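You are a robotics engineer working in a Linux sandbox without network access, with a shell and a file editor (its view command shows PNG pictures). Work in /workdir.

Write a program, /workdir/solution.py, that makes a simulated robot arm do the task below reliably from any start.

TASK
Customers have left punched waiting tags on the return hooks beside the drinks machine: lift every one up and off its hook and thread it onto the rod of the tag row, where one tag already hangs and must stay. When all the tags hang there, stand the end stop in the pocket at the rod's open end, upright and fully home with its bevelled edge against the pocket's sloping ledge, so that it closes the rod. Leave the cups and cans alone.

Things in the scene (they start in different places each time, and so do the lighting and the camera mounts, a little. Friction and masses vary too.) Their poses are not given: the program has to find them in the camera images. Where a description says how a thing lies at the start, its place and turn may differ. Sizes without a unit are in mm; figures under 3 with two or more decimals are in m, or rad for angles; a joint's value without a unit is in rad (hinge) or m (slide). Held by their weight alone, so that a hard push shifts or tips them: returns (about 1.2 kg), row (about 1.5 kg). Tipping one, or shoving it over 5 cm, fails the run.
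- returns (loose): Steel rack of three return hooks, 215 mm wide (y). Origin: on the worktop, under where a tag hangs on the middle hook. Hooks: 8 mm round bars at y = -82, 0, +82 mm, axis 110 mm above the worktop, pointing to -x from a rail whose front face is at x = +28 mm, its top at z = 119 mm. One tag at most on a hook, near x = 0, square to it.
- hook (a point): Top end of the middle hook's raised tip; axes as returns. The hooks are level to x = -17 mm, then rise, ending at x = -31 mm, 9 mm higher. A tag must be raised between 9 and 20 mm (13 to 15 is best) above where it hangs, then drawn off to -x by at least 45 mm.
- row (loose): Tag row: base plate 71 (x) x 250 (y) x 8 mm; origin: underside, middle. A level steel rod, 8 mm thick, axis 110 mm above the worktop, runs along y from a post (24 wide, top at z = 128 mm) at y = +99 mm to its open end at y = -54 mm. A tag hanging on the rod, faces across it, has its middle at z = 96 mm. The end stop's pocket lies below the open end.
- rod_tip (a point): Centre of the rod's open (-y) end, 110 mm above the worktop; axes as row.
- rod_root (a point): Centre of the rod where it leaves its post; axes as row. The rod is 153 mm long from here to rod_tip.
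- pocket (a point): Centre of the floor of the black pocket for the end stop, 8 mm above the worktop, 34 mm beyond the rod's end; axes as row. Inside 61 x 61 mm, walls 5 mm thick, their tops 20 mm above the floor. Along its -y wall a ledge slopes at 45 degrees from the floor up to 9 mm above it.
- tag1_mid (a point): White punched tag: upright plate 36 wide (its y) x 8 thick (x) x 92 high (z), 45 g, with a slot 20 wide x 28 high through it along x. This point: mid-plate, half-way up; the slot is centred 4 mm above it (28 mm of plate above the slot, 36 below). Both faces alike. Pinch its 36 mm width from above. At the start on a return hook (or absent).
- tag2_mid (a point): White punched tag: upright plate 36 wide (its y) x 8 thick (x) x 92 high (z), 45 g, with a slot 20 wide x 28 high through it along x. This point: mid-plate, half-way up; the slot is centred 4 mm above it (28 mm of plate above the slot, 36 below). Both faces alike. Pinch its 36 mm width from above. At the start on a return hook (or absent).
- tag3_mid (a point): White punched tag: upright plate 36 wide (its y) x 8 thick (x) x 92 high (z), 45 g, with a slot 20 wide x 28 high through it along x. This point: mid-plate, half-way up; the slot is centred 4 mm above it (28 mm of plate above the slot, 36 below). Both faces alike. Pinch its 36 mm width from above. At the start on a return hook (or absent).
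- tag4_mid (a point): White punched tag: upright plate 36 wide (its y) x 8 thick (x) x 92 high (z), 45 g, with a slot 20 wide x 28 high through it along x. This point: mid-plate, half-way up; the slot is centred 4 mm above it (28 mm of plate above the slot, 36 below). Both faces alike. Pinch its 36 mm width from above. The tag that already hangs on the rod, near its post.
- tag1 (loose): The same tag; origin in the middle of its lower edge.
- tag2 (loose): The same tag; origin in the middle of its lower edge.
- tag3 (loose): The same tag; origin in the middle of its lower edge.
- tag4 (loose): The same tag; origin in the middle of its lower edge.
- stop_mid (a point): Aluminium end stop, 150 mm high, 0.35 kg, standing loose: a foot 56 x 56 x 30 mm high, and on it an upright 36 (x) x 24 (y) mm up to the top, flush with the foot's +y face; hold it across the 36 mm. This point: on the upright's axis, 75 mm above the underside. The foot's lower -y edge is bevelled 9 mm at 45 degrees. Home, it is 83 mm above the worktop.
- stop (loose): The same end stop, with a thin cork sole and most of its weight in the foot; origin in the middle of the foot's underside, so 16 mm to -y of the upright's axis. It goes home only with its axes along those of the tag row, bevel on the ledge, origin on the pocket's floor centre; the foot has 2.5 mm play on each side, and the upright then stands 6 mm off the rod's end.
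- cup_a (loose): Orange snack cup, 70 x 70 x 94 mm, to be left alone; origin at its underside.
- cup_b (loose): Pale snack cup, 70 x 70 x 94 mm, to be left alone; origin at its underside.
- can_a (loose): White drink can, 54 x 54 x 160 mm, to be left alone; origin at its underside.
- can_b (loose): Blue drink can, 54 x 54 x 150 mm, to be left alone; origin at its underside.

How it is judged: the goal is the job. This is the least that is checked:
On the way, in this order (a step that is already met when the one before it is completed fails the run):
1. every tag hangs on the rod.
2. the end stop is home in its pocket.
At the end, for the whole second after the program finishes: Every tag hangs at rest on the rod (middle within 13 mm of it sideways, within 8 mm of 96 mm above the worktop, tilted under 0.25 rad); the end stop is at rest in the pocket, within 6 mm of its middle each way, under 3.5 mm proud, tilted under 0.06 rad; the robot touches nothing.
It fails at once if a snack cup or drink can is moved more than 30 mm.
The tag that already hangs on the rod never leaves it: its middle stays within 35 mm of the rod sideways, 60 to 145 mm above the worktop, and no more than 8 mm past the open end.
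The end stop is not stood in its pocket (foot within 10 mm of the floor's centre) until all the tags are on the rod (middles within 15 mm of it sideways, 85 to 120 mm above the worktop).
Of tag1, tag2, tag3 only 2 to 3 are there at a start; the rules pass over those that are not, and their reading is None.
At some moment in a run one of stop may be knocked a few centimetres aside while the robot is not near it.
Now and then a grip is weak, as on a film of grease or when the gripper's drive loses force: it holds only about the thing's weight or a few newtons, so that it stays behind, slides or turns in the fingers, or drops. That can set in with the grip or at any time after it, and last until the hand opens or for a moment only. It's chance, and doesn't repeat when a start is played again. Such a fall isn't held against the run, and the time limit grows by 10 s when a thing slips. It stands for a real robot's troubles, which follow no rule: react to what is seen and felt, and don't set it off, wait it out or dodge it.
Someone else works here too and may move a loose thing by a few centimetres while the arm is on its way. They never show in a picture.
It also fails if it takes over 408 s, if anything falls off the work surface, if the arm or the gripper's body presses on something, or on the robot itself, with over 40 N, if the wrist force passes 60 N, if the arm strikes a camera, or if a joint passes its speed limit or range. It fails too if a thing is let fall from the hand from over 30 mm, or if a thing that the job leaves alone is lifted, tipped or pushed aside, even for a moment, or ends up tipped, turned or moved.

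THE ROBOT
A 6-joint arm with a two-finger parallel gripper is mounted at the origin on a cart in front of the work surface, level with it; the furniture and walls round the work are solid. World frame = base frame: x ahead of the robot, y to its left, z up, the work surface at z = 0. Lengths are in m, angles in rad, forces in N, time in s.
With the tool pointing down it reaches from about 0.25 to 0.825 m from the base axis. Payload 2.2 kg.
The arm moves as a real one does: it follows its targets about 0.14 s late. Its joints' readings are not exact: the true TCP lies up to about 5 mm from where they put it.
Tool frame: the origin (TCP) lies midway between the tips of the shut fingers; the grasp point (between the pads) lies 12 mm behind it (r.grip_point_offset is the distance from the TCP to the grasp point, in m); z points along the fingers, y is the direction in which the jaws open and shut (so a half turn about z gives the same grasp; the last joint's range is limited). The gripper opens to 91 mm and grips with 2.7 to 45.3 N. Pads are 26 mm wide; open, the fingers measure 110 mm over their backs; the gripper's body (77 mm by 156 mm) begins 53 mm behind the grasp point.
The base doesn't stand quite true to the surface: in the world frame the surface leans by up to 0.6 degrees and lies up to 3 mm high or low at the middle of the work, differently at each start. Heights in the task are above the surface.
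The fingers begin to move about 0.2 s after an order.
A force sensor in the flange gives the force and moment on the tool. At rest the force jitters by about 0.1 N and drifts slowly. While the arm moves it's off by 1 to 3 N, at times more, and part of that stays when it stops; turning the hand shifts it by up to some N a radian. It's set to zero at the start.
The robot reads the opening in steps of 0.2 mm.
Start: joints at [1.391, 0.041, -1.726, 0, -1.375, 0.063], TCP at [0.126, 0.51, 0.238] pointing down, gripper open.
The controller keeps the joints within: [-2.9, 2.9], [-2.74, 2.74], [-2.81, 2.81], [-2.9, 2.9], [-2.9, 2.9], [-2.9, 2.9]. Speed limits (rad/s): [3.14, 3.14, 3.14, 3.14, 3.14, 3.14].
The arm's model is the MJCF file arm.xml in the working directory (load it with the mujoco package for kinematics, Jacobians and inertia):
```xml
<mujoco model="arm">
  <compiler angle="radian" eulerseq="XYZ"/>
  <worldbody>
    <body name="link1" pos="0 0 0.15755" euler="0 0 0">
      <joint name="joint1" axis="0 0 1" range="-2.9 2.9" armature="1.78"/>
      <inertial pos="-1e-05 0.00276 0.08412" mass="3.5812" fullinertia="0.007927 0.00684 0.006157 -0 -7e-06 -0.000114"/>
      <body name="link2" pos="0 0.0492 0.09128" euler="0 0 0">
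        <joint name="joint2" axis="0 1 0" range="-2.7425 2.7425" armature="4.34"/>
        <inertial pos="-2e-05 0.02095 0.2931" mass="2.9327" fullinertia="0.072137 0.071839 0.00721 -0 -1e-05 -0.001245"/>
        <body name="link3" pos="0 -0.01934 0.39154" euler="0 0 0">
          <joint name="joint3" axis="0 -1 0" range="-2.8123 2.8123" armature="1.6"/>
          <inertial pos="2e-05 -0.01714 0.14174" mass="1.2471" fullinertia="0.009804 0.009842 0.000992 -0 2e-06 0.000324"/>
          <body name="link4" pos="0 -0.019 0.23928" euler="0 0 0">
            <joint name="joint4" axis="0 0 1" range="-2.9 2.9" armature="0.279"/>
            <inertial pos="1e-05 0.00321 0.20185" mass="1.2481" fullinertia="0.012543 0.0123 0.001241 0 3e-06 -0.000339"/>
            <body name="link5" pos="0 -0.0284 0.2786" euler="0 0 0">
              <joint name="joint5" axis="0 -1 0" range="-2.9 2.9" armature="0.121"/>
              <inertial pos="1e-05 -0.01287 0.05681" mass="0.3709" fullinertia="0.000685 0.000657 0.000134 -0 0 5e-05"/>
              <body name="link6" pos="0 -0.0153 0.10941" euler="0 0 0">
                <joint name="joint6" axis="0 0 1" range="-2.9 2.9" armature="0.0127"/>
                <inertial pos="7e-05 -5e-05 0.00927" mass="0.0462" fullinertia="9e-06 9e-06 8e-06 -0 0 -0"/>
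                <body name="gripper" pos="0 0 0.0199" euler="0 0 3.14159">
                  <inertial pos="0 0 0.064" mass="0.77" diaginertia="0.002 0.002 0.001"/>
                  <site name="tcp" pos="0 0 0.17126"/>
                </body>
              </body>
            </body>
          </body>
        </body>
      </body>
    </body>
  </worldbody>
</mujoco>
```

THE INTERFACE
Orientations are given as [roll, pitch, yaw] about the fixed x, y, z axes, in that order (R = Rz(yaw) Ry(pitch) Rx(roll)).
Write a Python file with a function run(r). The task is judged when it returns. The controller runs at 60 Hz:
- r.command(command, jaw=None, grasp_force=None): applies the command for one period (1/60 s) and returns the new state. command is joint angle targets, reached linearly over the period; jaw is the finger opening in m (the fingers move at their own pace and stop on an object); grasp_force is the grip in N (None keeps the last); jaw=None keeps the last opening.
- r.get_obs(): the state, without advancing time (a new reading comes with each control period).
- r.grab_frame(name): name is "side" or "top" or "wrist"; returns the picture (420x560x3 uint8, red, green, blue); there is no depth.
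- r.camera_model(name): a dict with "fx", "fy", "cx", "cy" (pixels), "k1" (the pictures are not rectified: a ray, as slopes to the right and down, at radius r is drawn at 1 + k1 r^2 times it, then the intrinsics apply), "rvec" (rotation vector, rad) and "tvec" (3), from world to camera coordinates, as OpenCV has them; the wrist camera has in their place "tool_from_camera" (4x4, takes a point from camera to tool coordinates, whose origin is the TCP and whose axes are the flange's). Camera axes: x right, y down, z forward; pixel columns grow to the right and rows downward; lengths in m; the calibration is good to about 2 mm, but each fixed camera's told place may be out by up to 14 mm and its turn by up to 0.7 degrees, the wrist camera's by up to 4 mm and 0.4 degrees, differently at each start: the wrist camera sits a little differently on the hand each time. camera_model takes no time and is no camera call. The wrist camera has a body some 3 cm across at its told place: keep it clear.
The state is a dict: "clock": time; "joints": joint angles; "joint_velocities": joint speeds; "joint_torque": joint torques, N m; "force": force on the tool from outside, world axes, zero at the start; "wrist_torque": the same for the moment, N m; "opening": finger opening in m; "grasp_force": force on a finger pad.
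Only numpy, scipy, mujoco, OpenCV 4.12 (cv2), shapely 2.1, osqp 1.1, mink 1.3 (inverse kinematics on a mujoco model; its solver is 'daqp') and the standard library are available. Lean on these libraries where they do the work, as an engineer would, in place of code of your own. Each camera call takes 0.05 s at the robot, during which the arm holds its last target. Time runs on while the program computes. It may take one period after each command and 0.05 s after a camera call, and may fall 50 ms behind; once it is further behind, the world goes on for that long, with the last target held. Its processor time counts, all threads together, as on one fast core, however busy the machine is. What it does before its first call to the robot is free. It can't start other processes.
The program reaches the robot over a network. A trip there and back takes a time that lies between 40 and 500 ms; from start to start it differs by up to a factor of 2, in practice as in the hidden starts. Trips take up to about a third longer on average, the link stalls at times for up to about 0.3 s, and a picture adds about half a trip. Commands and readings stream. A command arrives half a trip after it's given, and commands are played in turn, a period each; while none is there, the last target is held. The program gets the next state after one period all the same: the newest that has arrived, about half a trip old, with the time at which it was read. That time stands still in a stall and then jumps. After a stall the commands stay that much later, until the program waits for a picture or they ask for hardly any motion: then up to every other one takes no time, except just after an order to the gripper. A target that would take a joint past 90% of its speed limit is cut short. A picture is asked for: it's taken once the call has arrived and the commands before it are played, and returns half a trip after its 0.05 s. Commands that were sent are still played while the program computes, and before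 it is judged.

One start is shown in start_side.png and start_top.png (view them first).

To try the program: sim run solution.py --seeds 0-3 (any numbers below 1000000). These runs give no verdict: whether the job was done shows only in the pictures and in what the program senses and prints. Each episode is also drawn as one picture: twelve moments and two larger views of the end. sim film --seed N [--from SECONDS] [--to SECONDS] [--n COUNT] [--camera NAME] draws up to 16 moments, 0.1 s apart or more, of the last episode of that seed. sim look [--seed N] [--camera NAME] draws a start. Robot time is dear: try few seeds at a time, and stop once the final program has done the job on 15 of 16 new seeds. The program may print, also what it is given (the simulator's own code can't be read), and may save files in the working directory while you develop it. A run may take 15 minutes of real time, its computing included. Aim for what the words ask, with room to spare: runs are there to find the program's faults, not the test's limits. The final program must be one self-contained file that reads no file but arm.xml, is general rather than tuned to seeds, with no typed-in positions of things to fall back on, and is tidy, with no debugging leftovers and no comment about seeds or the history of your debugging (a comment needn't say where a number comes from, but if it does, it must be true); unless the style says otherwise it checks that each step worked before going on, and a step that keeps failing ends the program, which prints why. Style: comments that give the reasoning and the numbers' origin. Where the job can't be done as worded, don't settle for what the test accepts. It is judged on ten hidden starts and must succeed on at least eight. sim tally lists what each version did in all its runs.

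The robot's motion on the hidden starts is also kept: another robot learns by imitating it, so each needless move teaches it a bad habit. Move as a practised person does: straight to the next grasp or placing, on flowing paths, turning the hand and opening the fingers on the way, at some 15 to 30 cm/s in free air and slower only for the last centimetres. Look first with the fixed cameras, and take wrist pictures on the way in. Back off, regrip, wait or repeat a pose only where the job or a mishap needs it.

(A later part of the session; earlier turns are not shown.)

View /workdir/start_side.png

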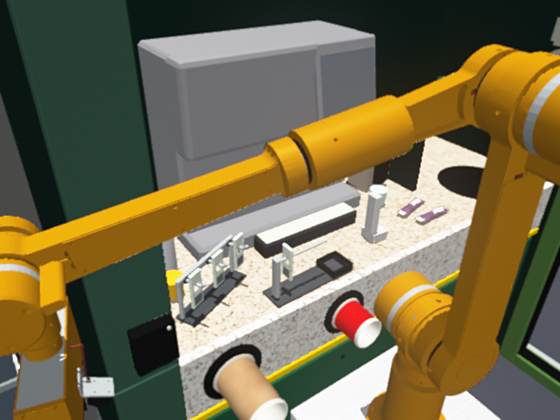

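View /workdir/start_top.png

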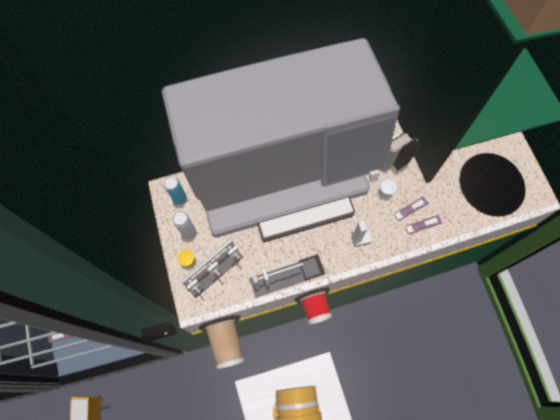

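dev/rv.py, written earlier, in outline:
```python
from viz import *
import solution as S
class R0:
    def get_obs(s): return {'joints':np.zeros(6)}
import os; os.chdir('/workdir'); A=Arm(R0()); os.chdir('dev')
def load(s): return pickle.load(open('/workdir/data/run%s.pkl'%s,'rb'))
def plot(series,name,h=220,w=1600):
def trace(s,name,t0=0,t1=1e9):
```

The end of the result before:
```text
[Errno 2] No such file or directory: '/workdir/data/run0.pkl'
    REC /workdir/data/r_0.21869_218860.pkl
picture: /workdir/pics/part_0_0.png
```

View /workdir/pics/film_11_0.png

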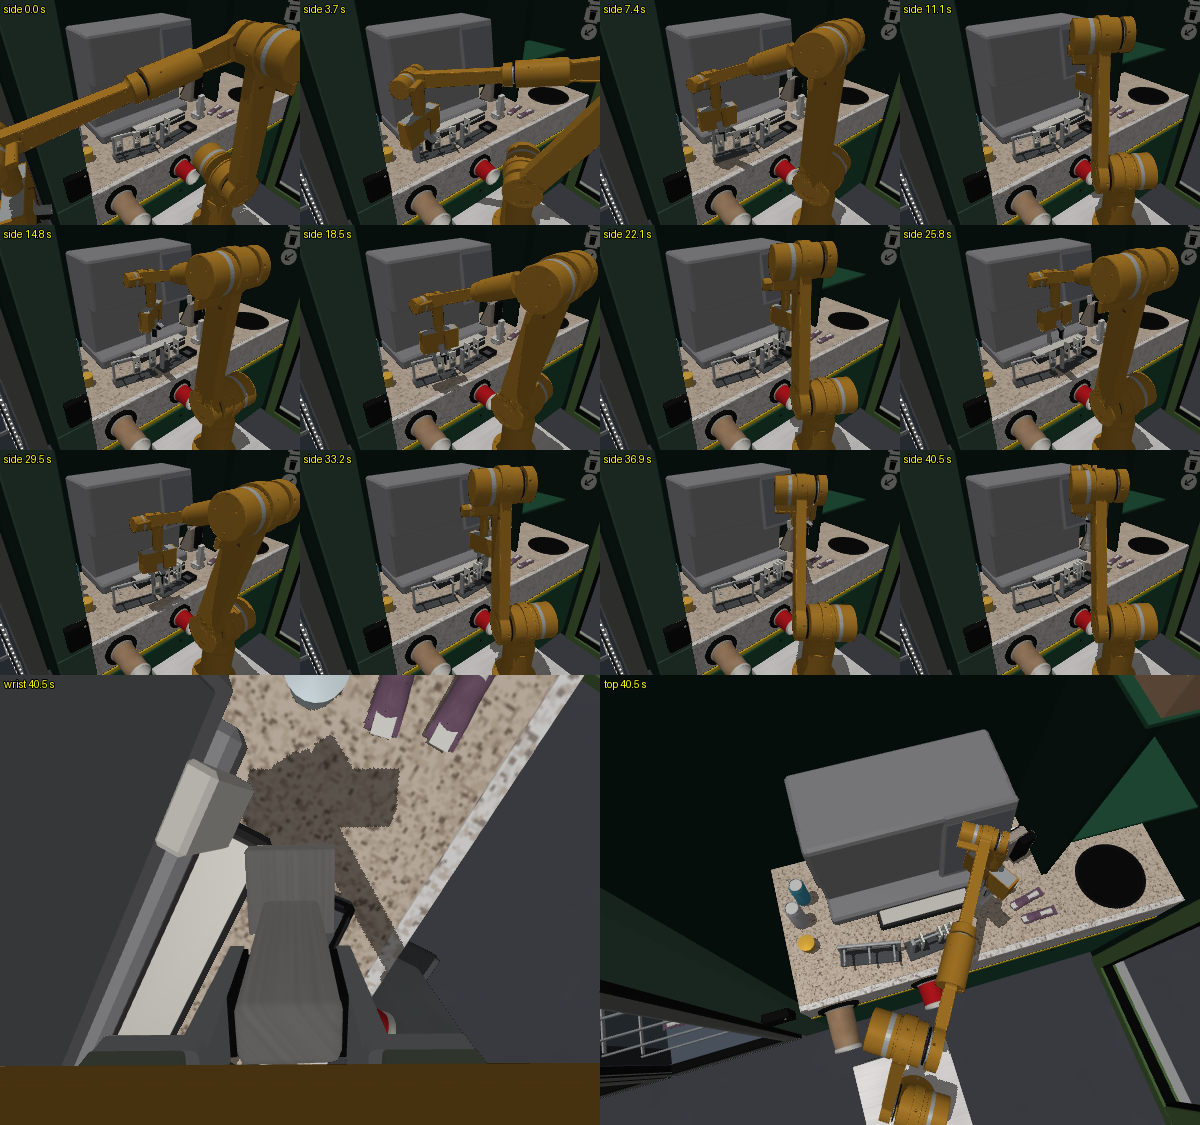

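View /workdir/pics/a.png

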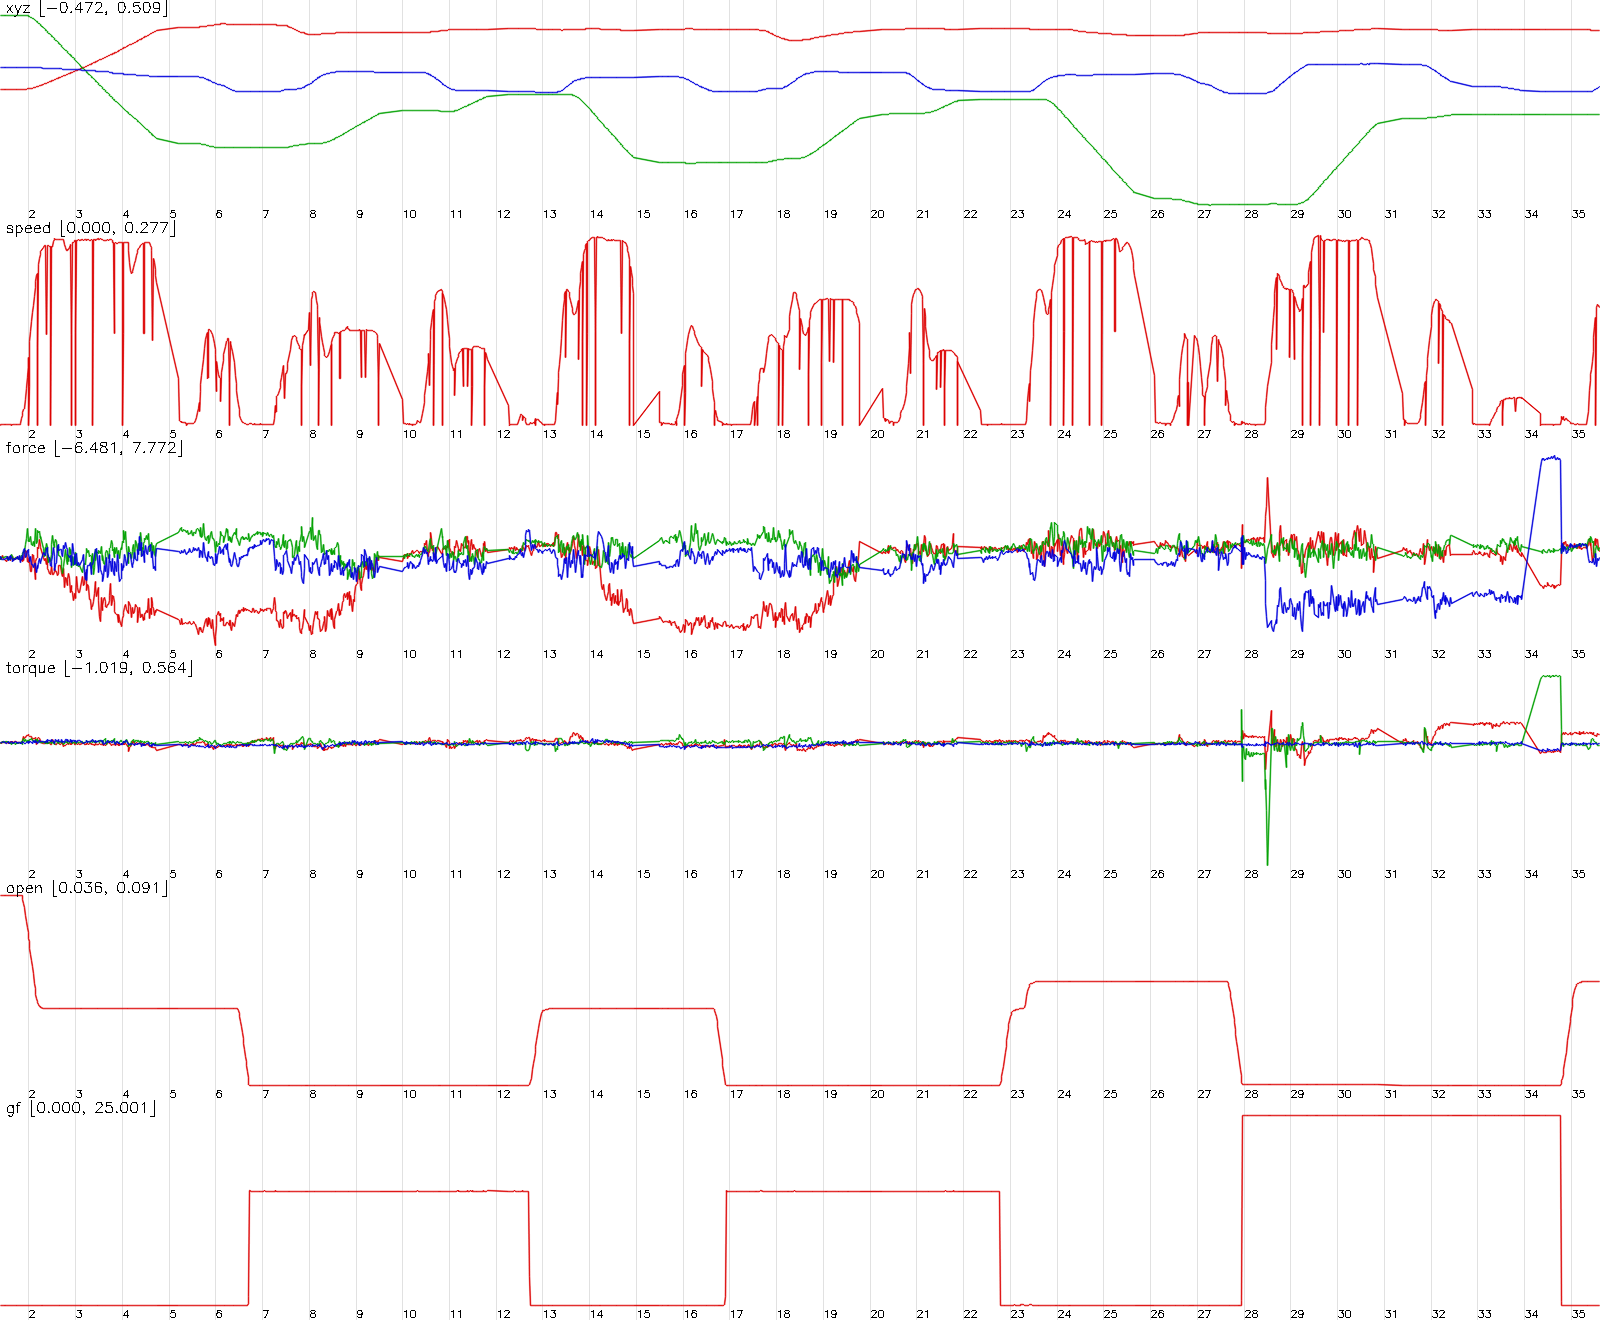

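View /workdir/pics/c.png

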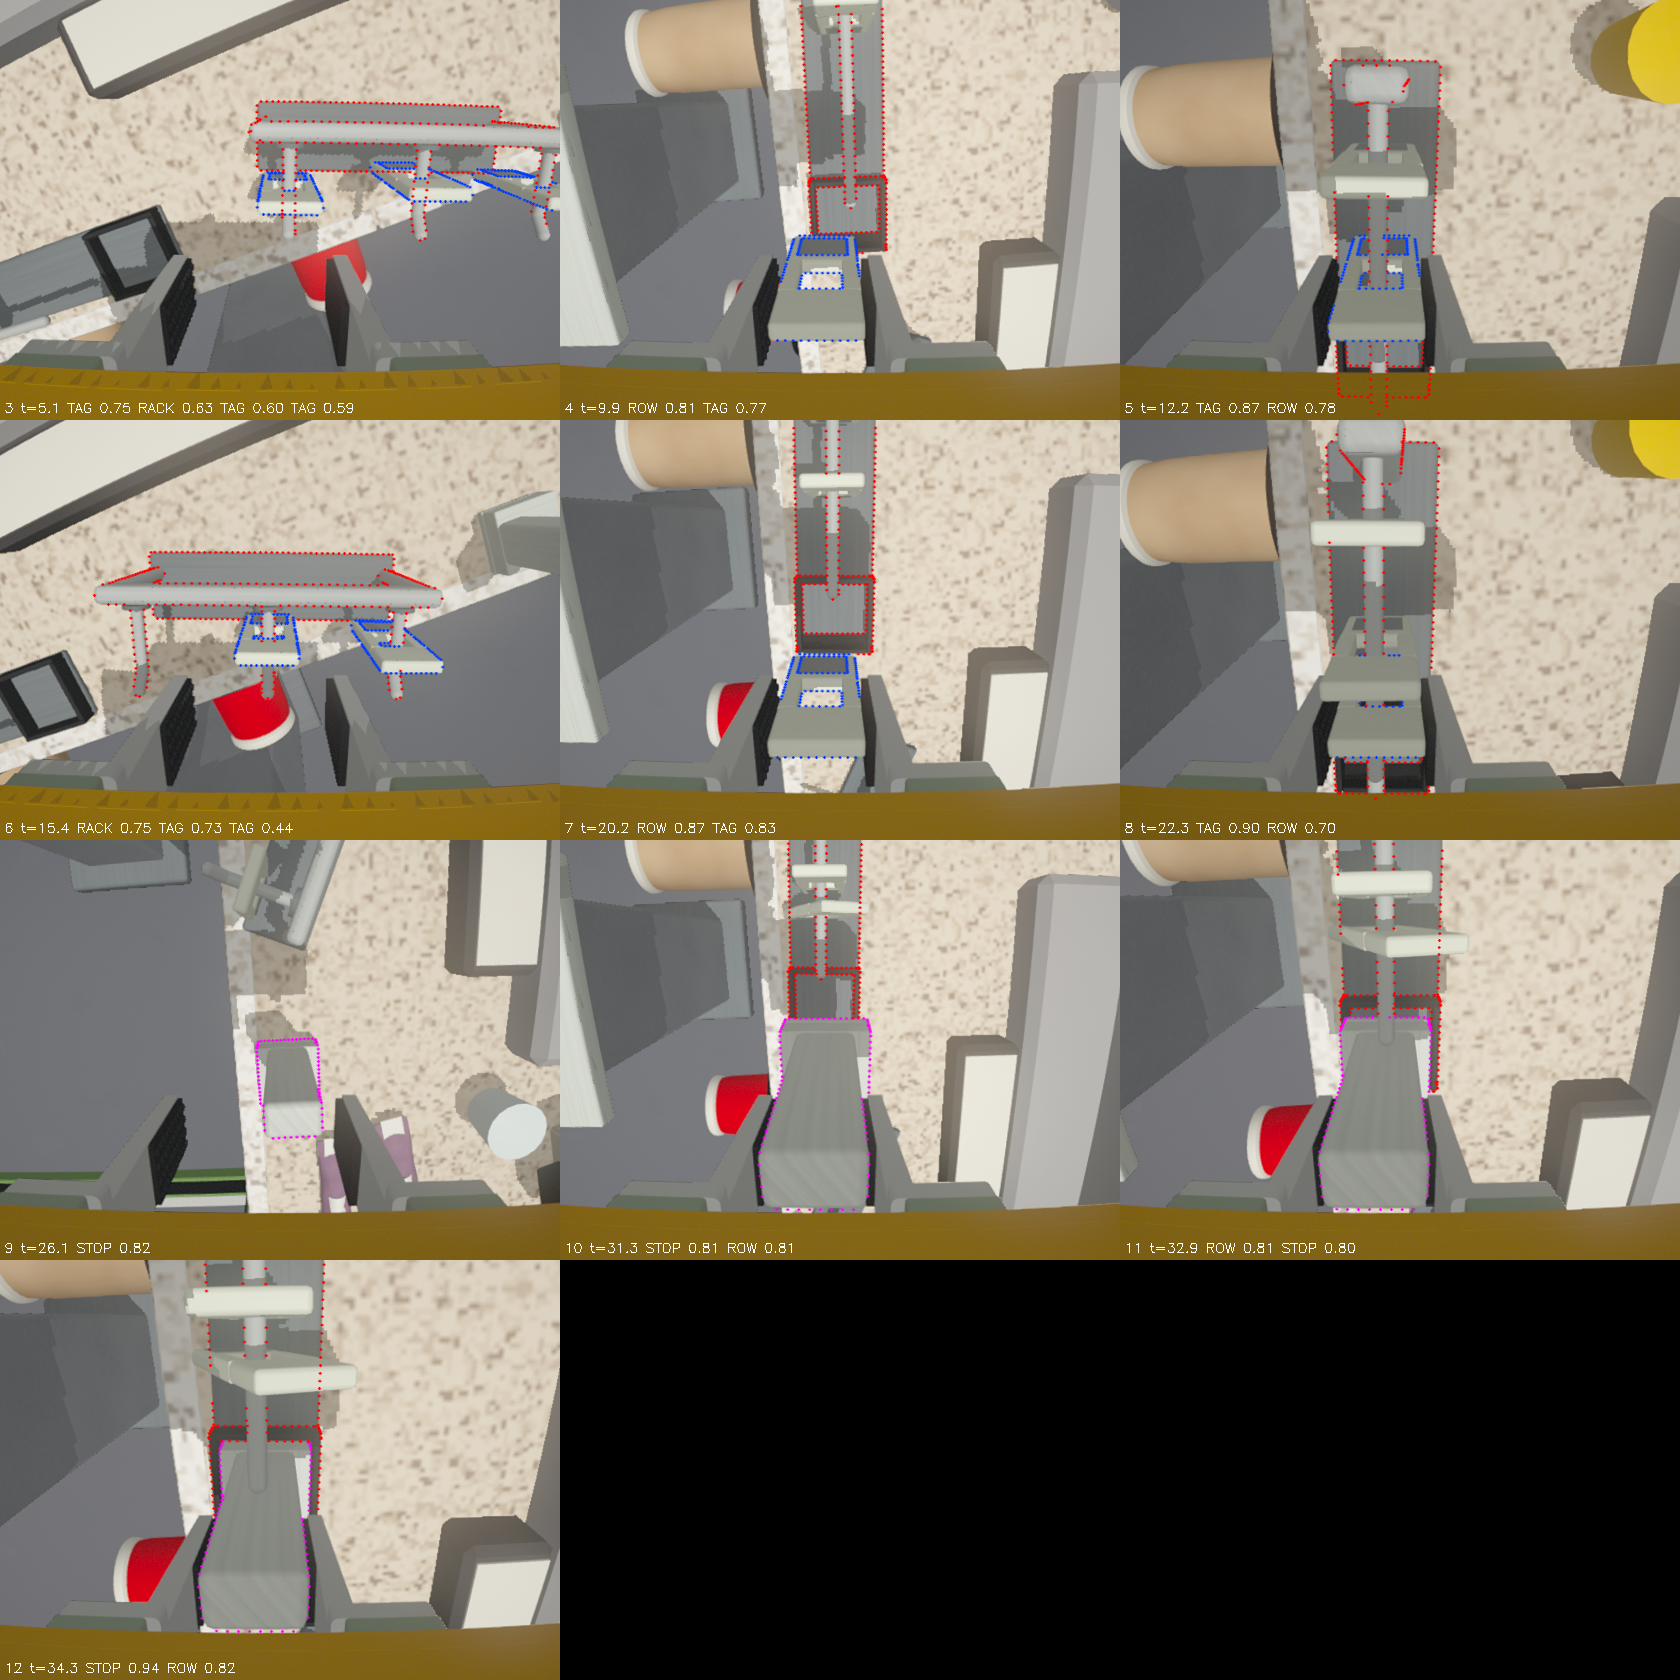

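```bash
cd /workdir; sim film --seed 1 --from 22.2 --to 24.2 --n 16 --camera wrist; cd dev; python -c "
from rv import *
sheet(1,'../pics/c.png',[5,8,11,6],2,2)
o=pickle.load(open('../data/p1.pkl','rb'))[0]
g=lambda im:cv2.resize((255*(im/255.)**0.6).astype(np.uint8),None,fx=1.5,fy=1.5)
save('../pics/b.png',np.vstack([np.hstack([g(o[i]['img']),g(o[j]['img'])]) for i,j in((9,11),(8,5))]))"
```

View /workdir/pics/part_1_0.png

View /workdir/pics/c.png

View /workdir/pics/b.png

View /workdir/pics/part_0_0.png

```text
picture: /workdir/pics/part_1_1.png
```

```text
The path /workdir/pics/part_1_0.png does not exist. Please provide a valid path.
```

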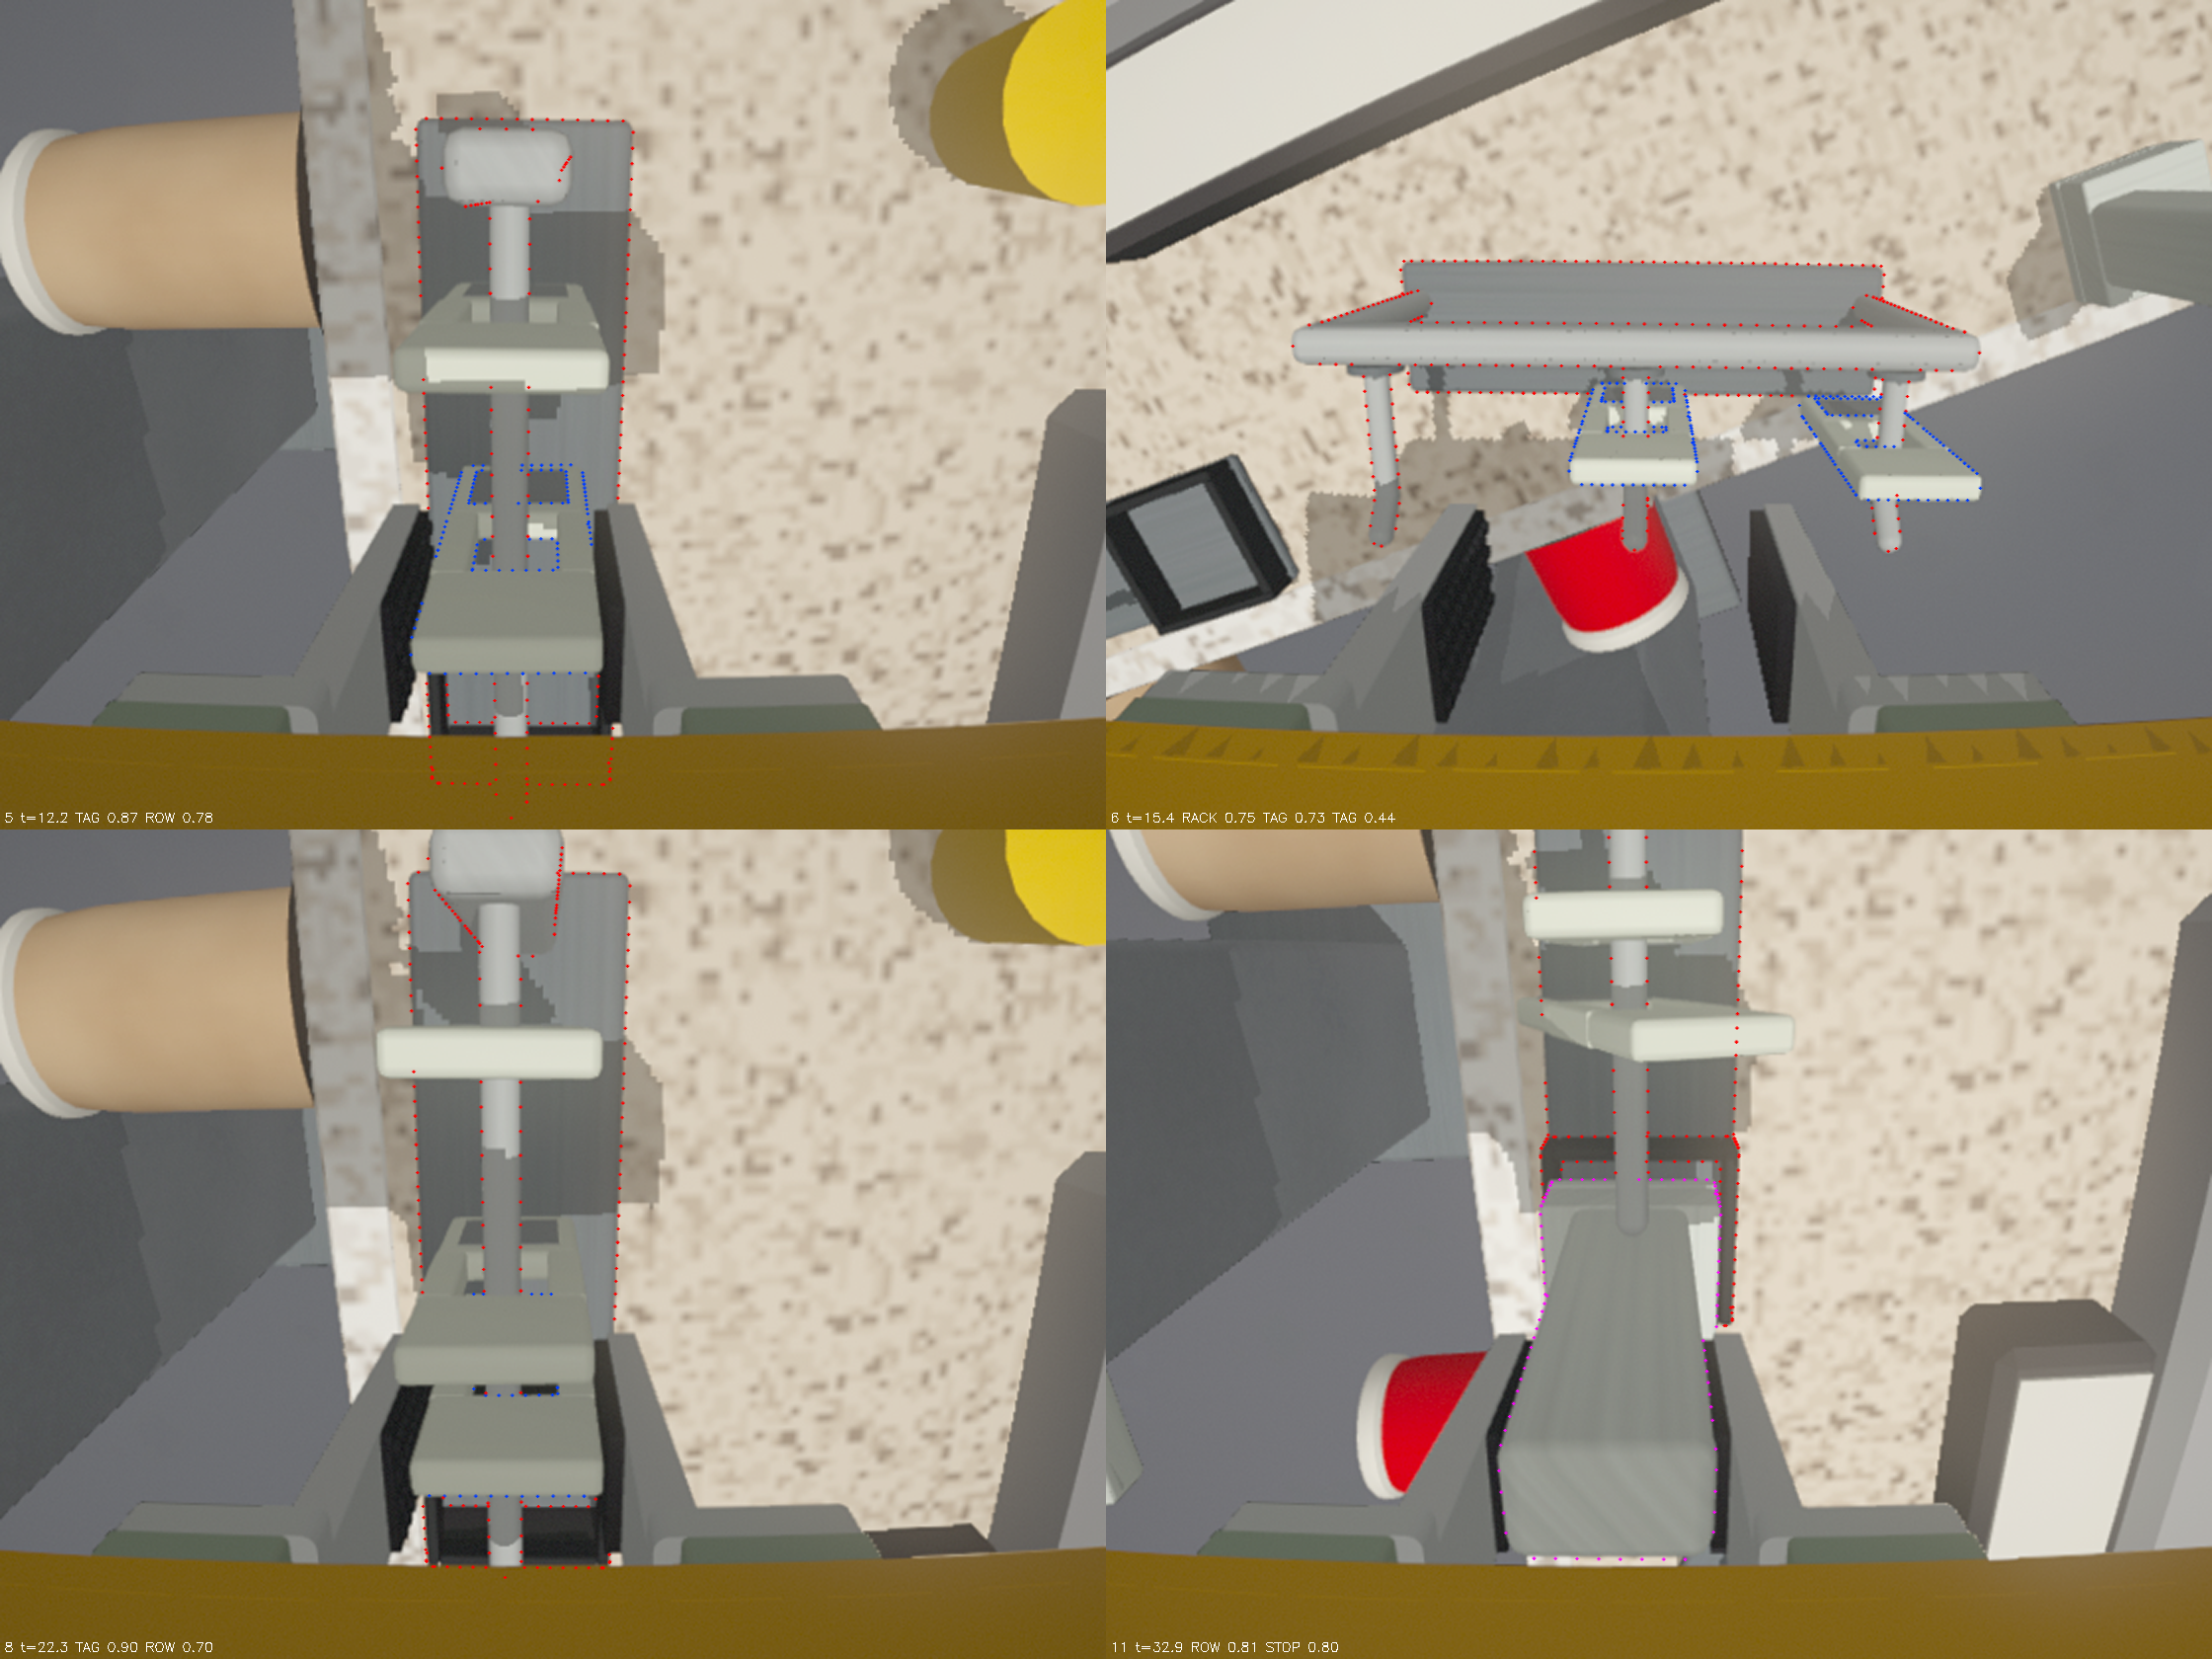

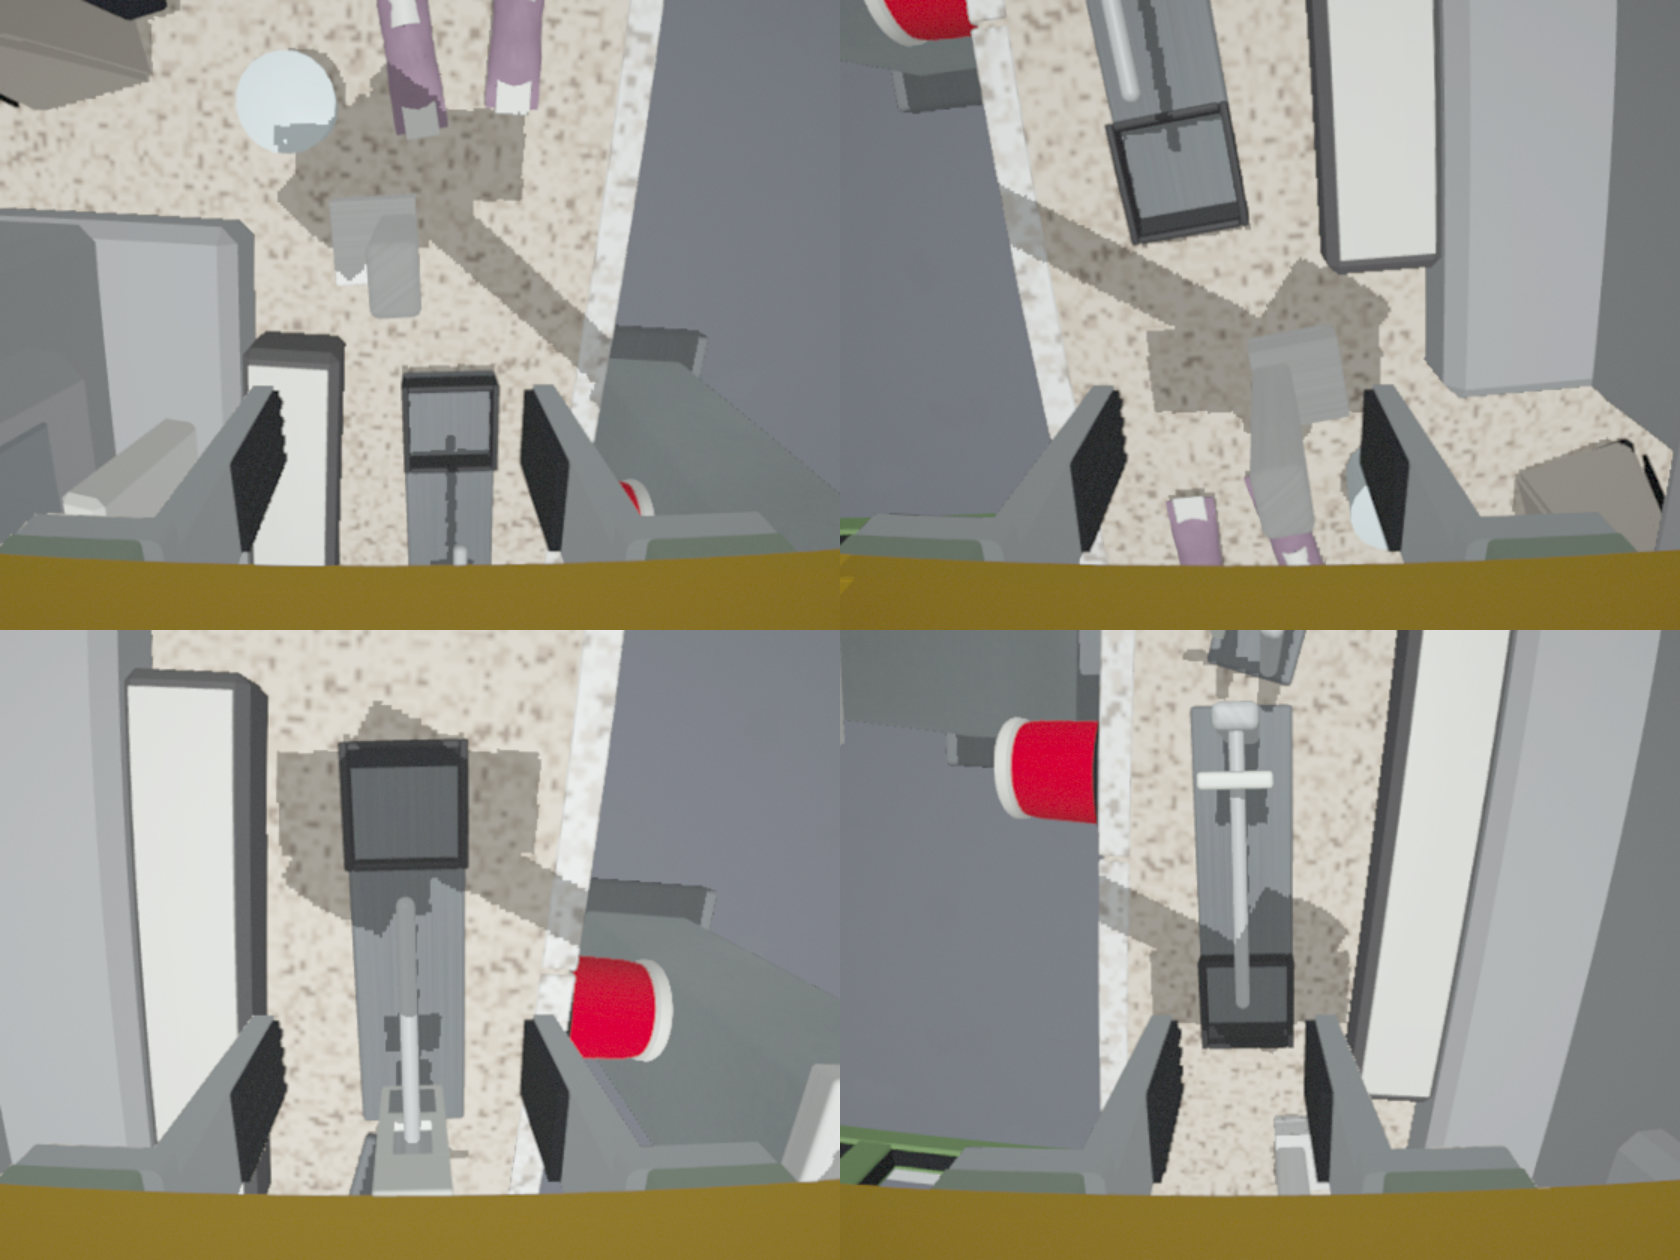

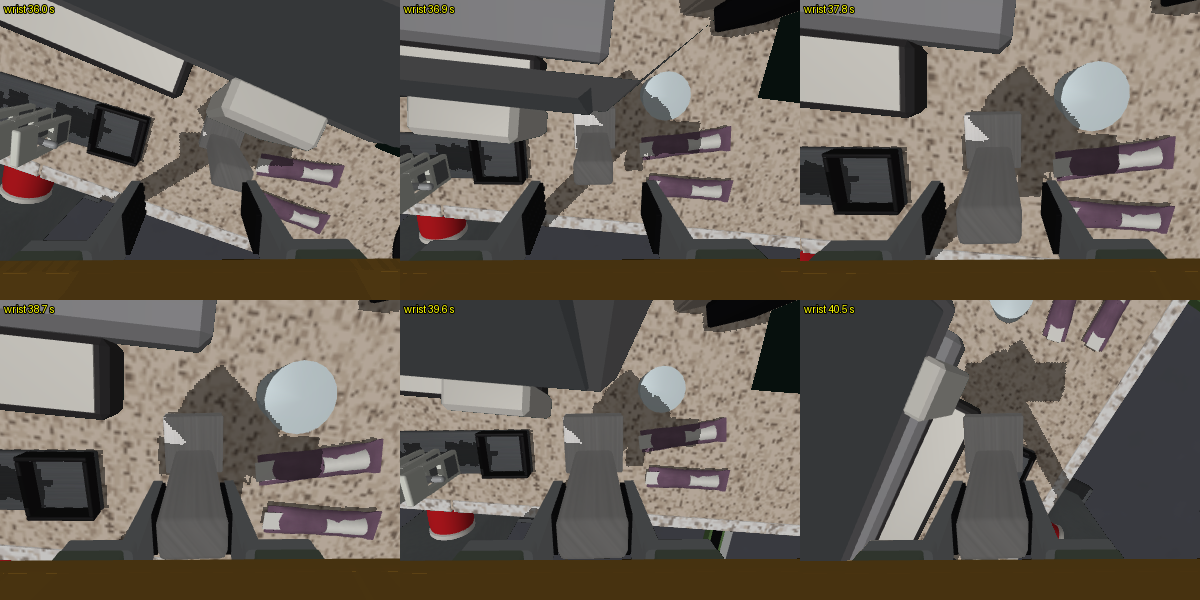

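View /workdir/pics/part_1_1.png

```bash
cd /workdir/dev; cat > probe2_tail.py <<'E'

def run(r):
    import pickle,time
    j=Job(r); arm=j.arm; out=[]; Q=[]; st=arm.step
    def step(q,*a): st(q,*a); Q.append((q,arm.state))
    arm.step=step
    def pic(tag):
        p,T=arm.picture(); out.append((tag,p,T,arm.state,len(Q)))
    arm.move(Via(pose((0.26,0.17,0.25),(0,0,0.4))@DOWN,FAST,1.0),Via(pose((.4,0.0,.3),(0,-.7,0))@DOWN)); pic('m')
    for y,z in((-.25,.3),(-.38,.22),(-.38,.33),(-.52,.27)):
        arm.move(Via(pose((.42,y,z),(0,-.75,0))@DOWN)); pic('m')
    T=raised(level(on_rod(j.row,-.078))@DOWN,.21); arm.move(Via(T)); pic('b'); q0=arm.target.copy()
    for k in range(6):
        for s in(1,-1):
            for dq in (0.04*s*np.eye(6)[k],0*q0):
                a=arm.target.copy()
                for t in np.linspace(0,1,20): arm.step(a+(q0+dq-a)*t*t*(3-2*t))
            pic('b')
    pickle.dump((out,Q,j.mount,j.wrist,j.row),open('/workdir/data/p2_%.5f.pkl'%r.camera_model('side')['tvec'][0],'wb'))
E
cat ../solution.py probe2_tail.py > probe2.py; cd ..; sim run dev/probe2.py --seeds 0-1; cd dev; python -c "
from rv import *
o=pickle.load(open('../data/p2_0.22294.pkl','rb'))[0]
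g=lambda im:cv2.resize((255*(im/255.)**0.6).astype(np.uint8),None,fx=1.5,fy=1.5)
save('../pics/b.png',np.vstack([np.hstack([g(o[i][1]),g(o[j][1])]) for i,j in((0,1),(2,3),(4,5))]))"
```

View /workdir/pics/b.png

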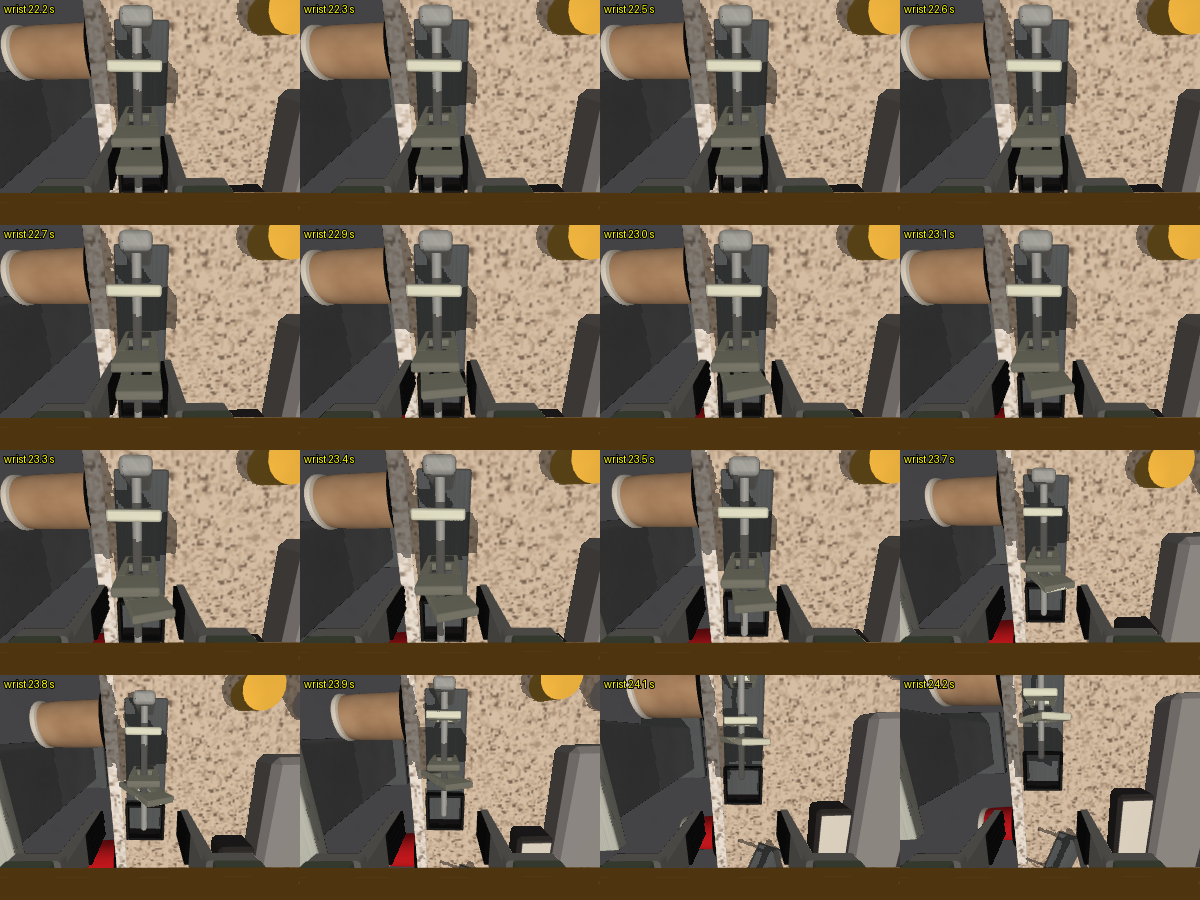

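```text
seed 0: ran (30.92 s, 0.39 s of it while the program computed)
  peaks (forces smoothed over 0.04 s; joint_speed as a share of its limit): {'wrist_N': 0.91, 'joint_speed': 0.48}
seed 1: ran (30.02 s, 0.33 s of it while the program computed)
  peaks (forces smoothed over 0.04 s; joint_speed as a share of its limit): {'wrist_N': 0.92, 'joint_speed': 0.47}
seed 0 drawn, picture: /workdir/pics/film_13_0.png
seed 1 drawn, picture: /workdir/pics/film_13_1.png
2 run
```

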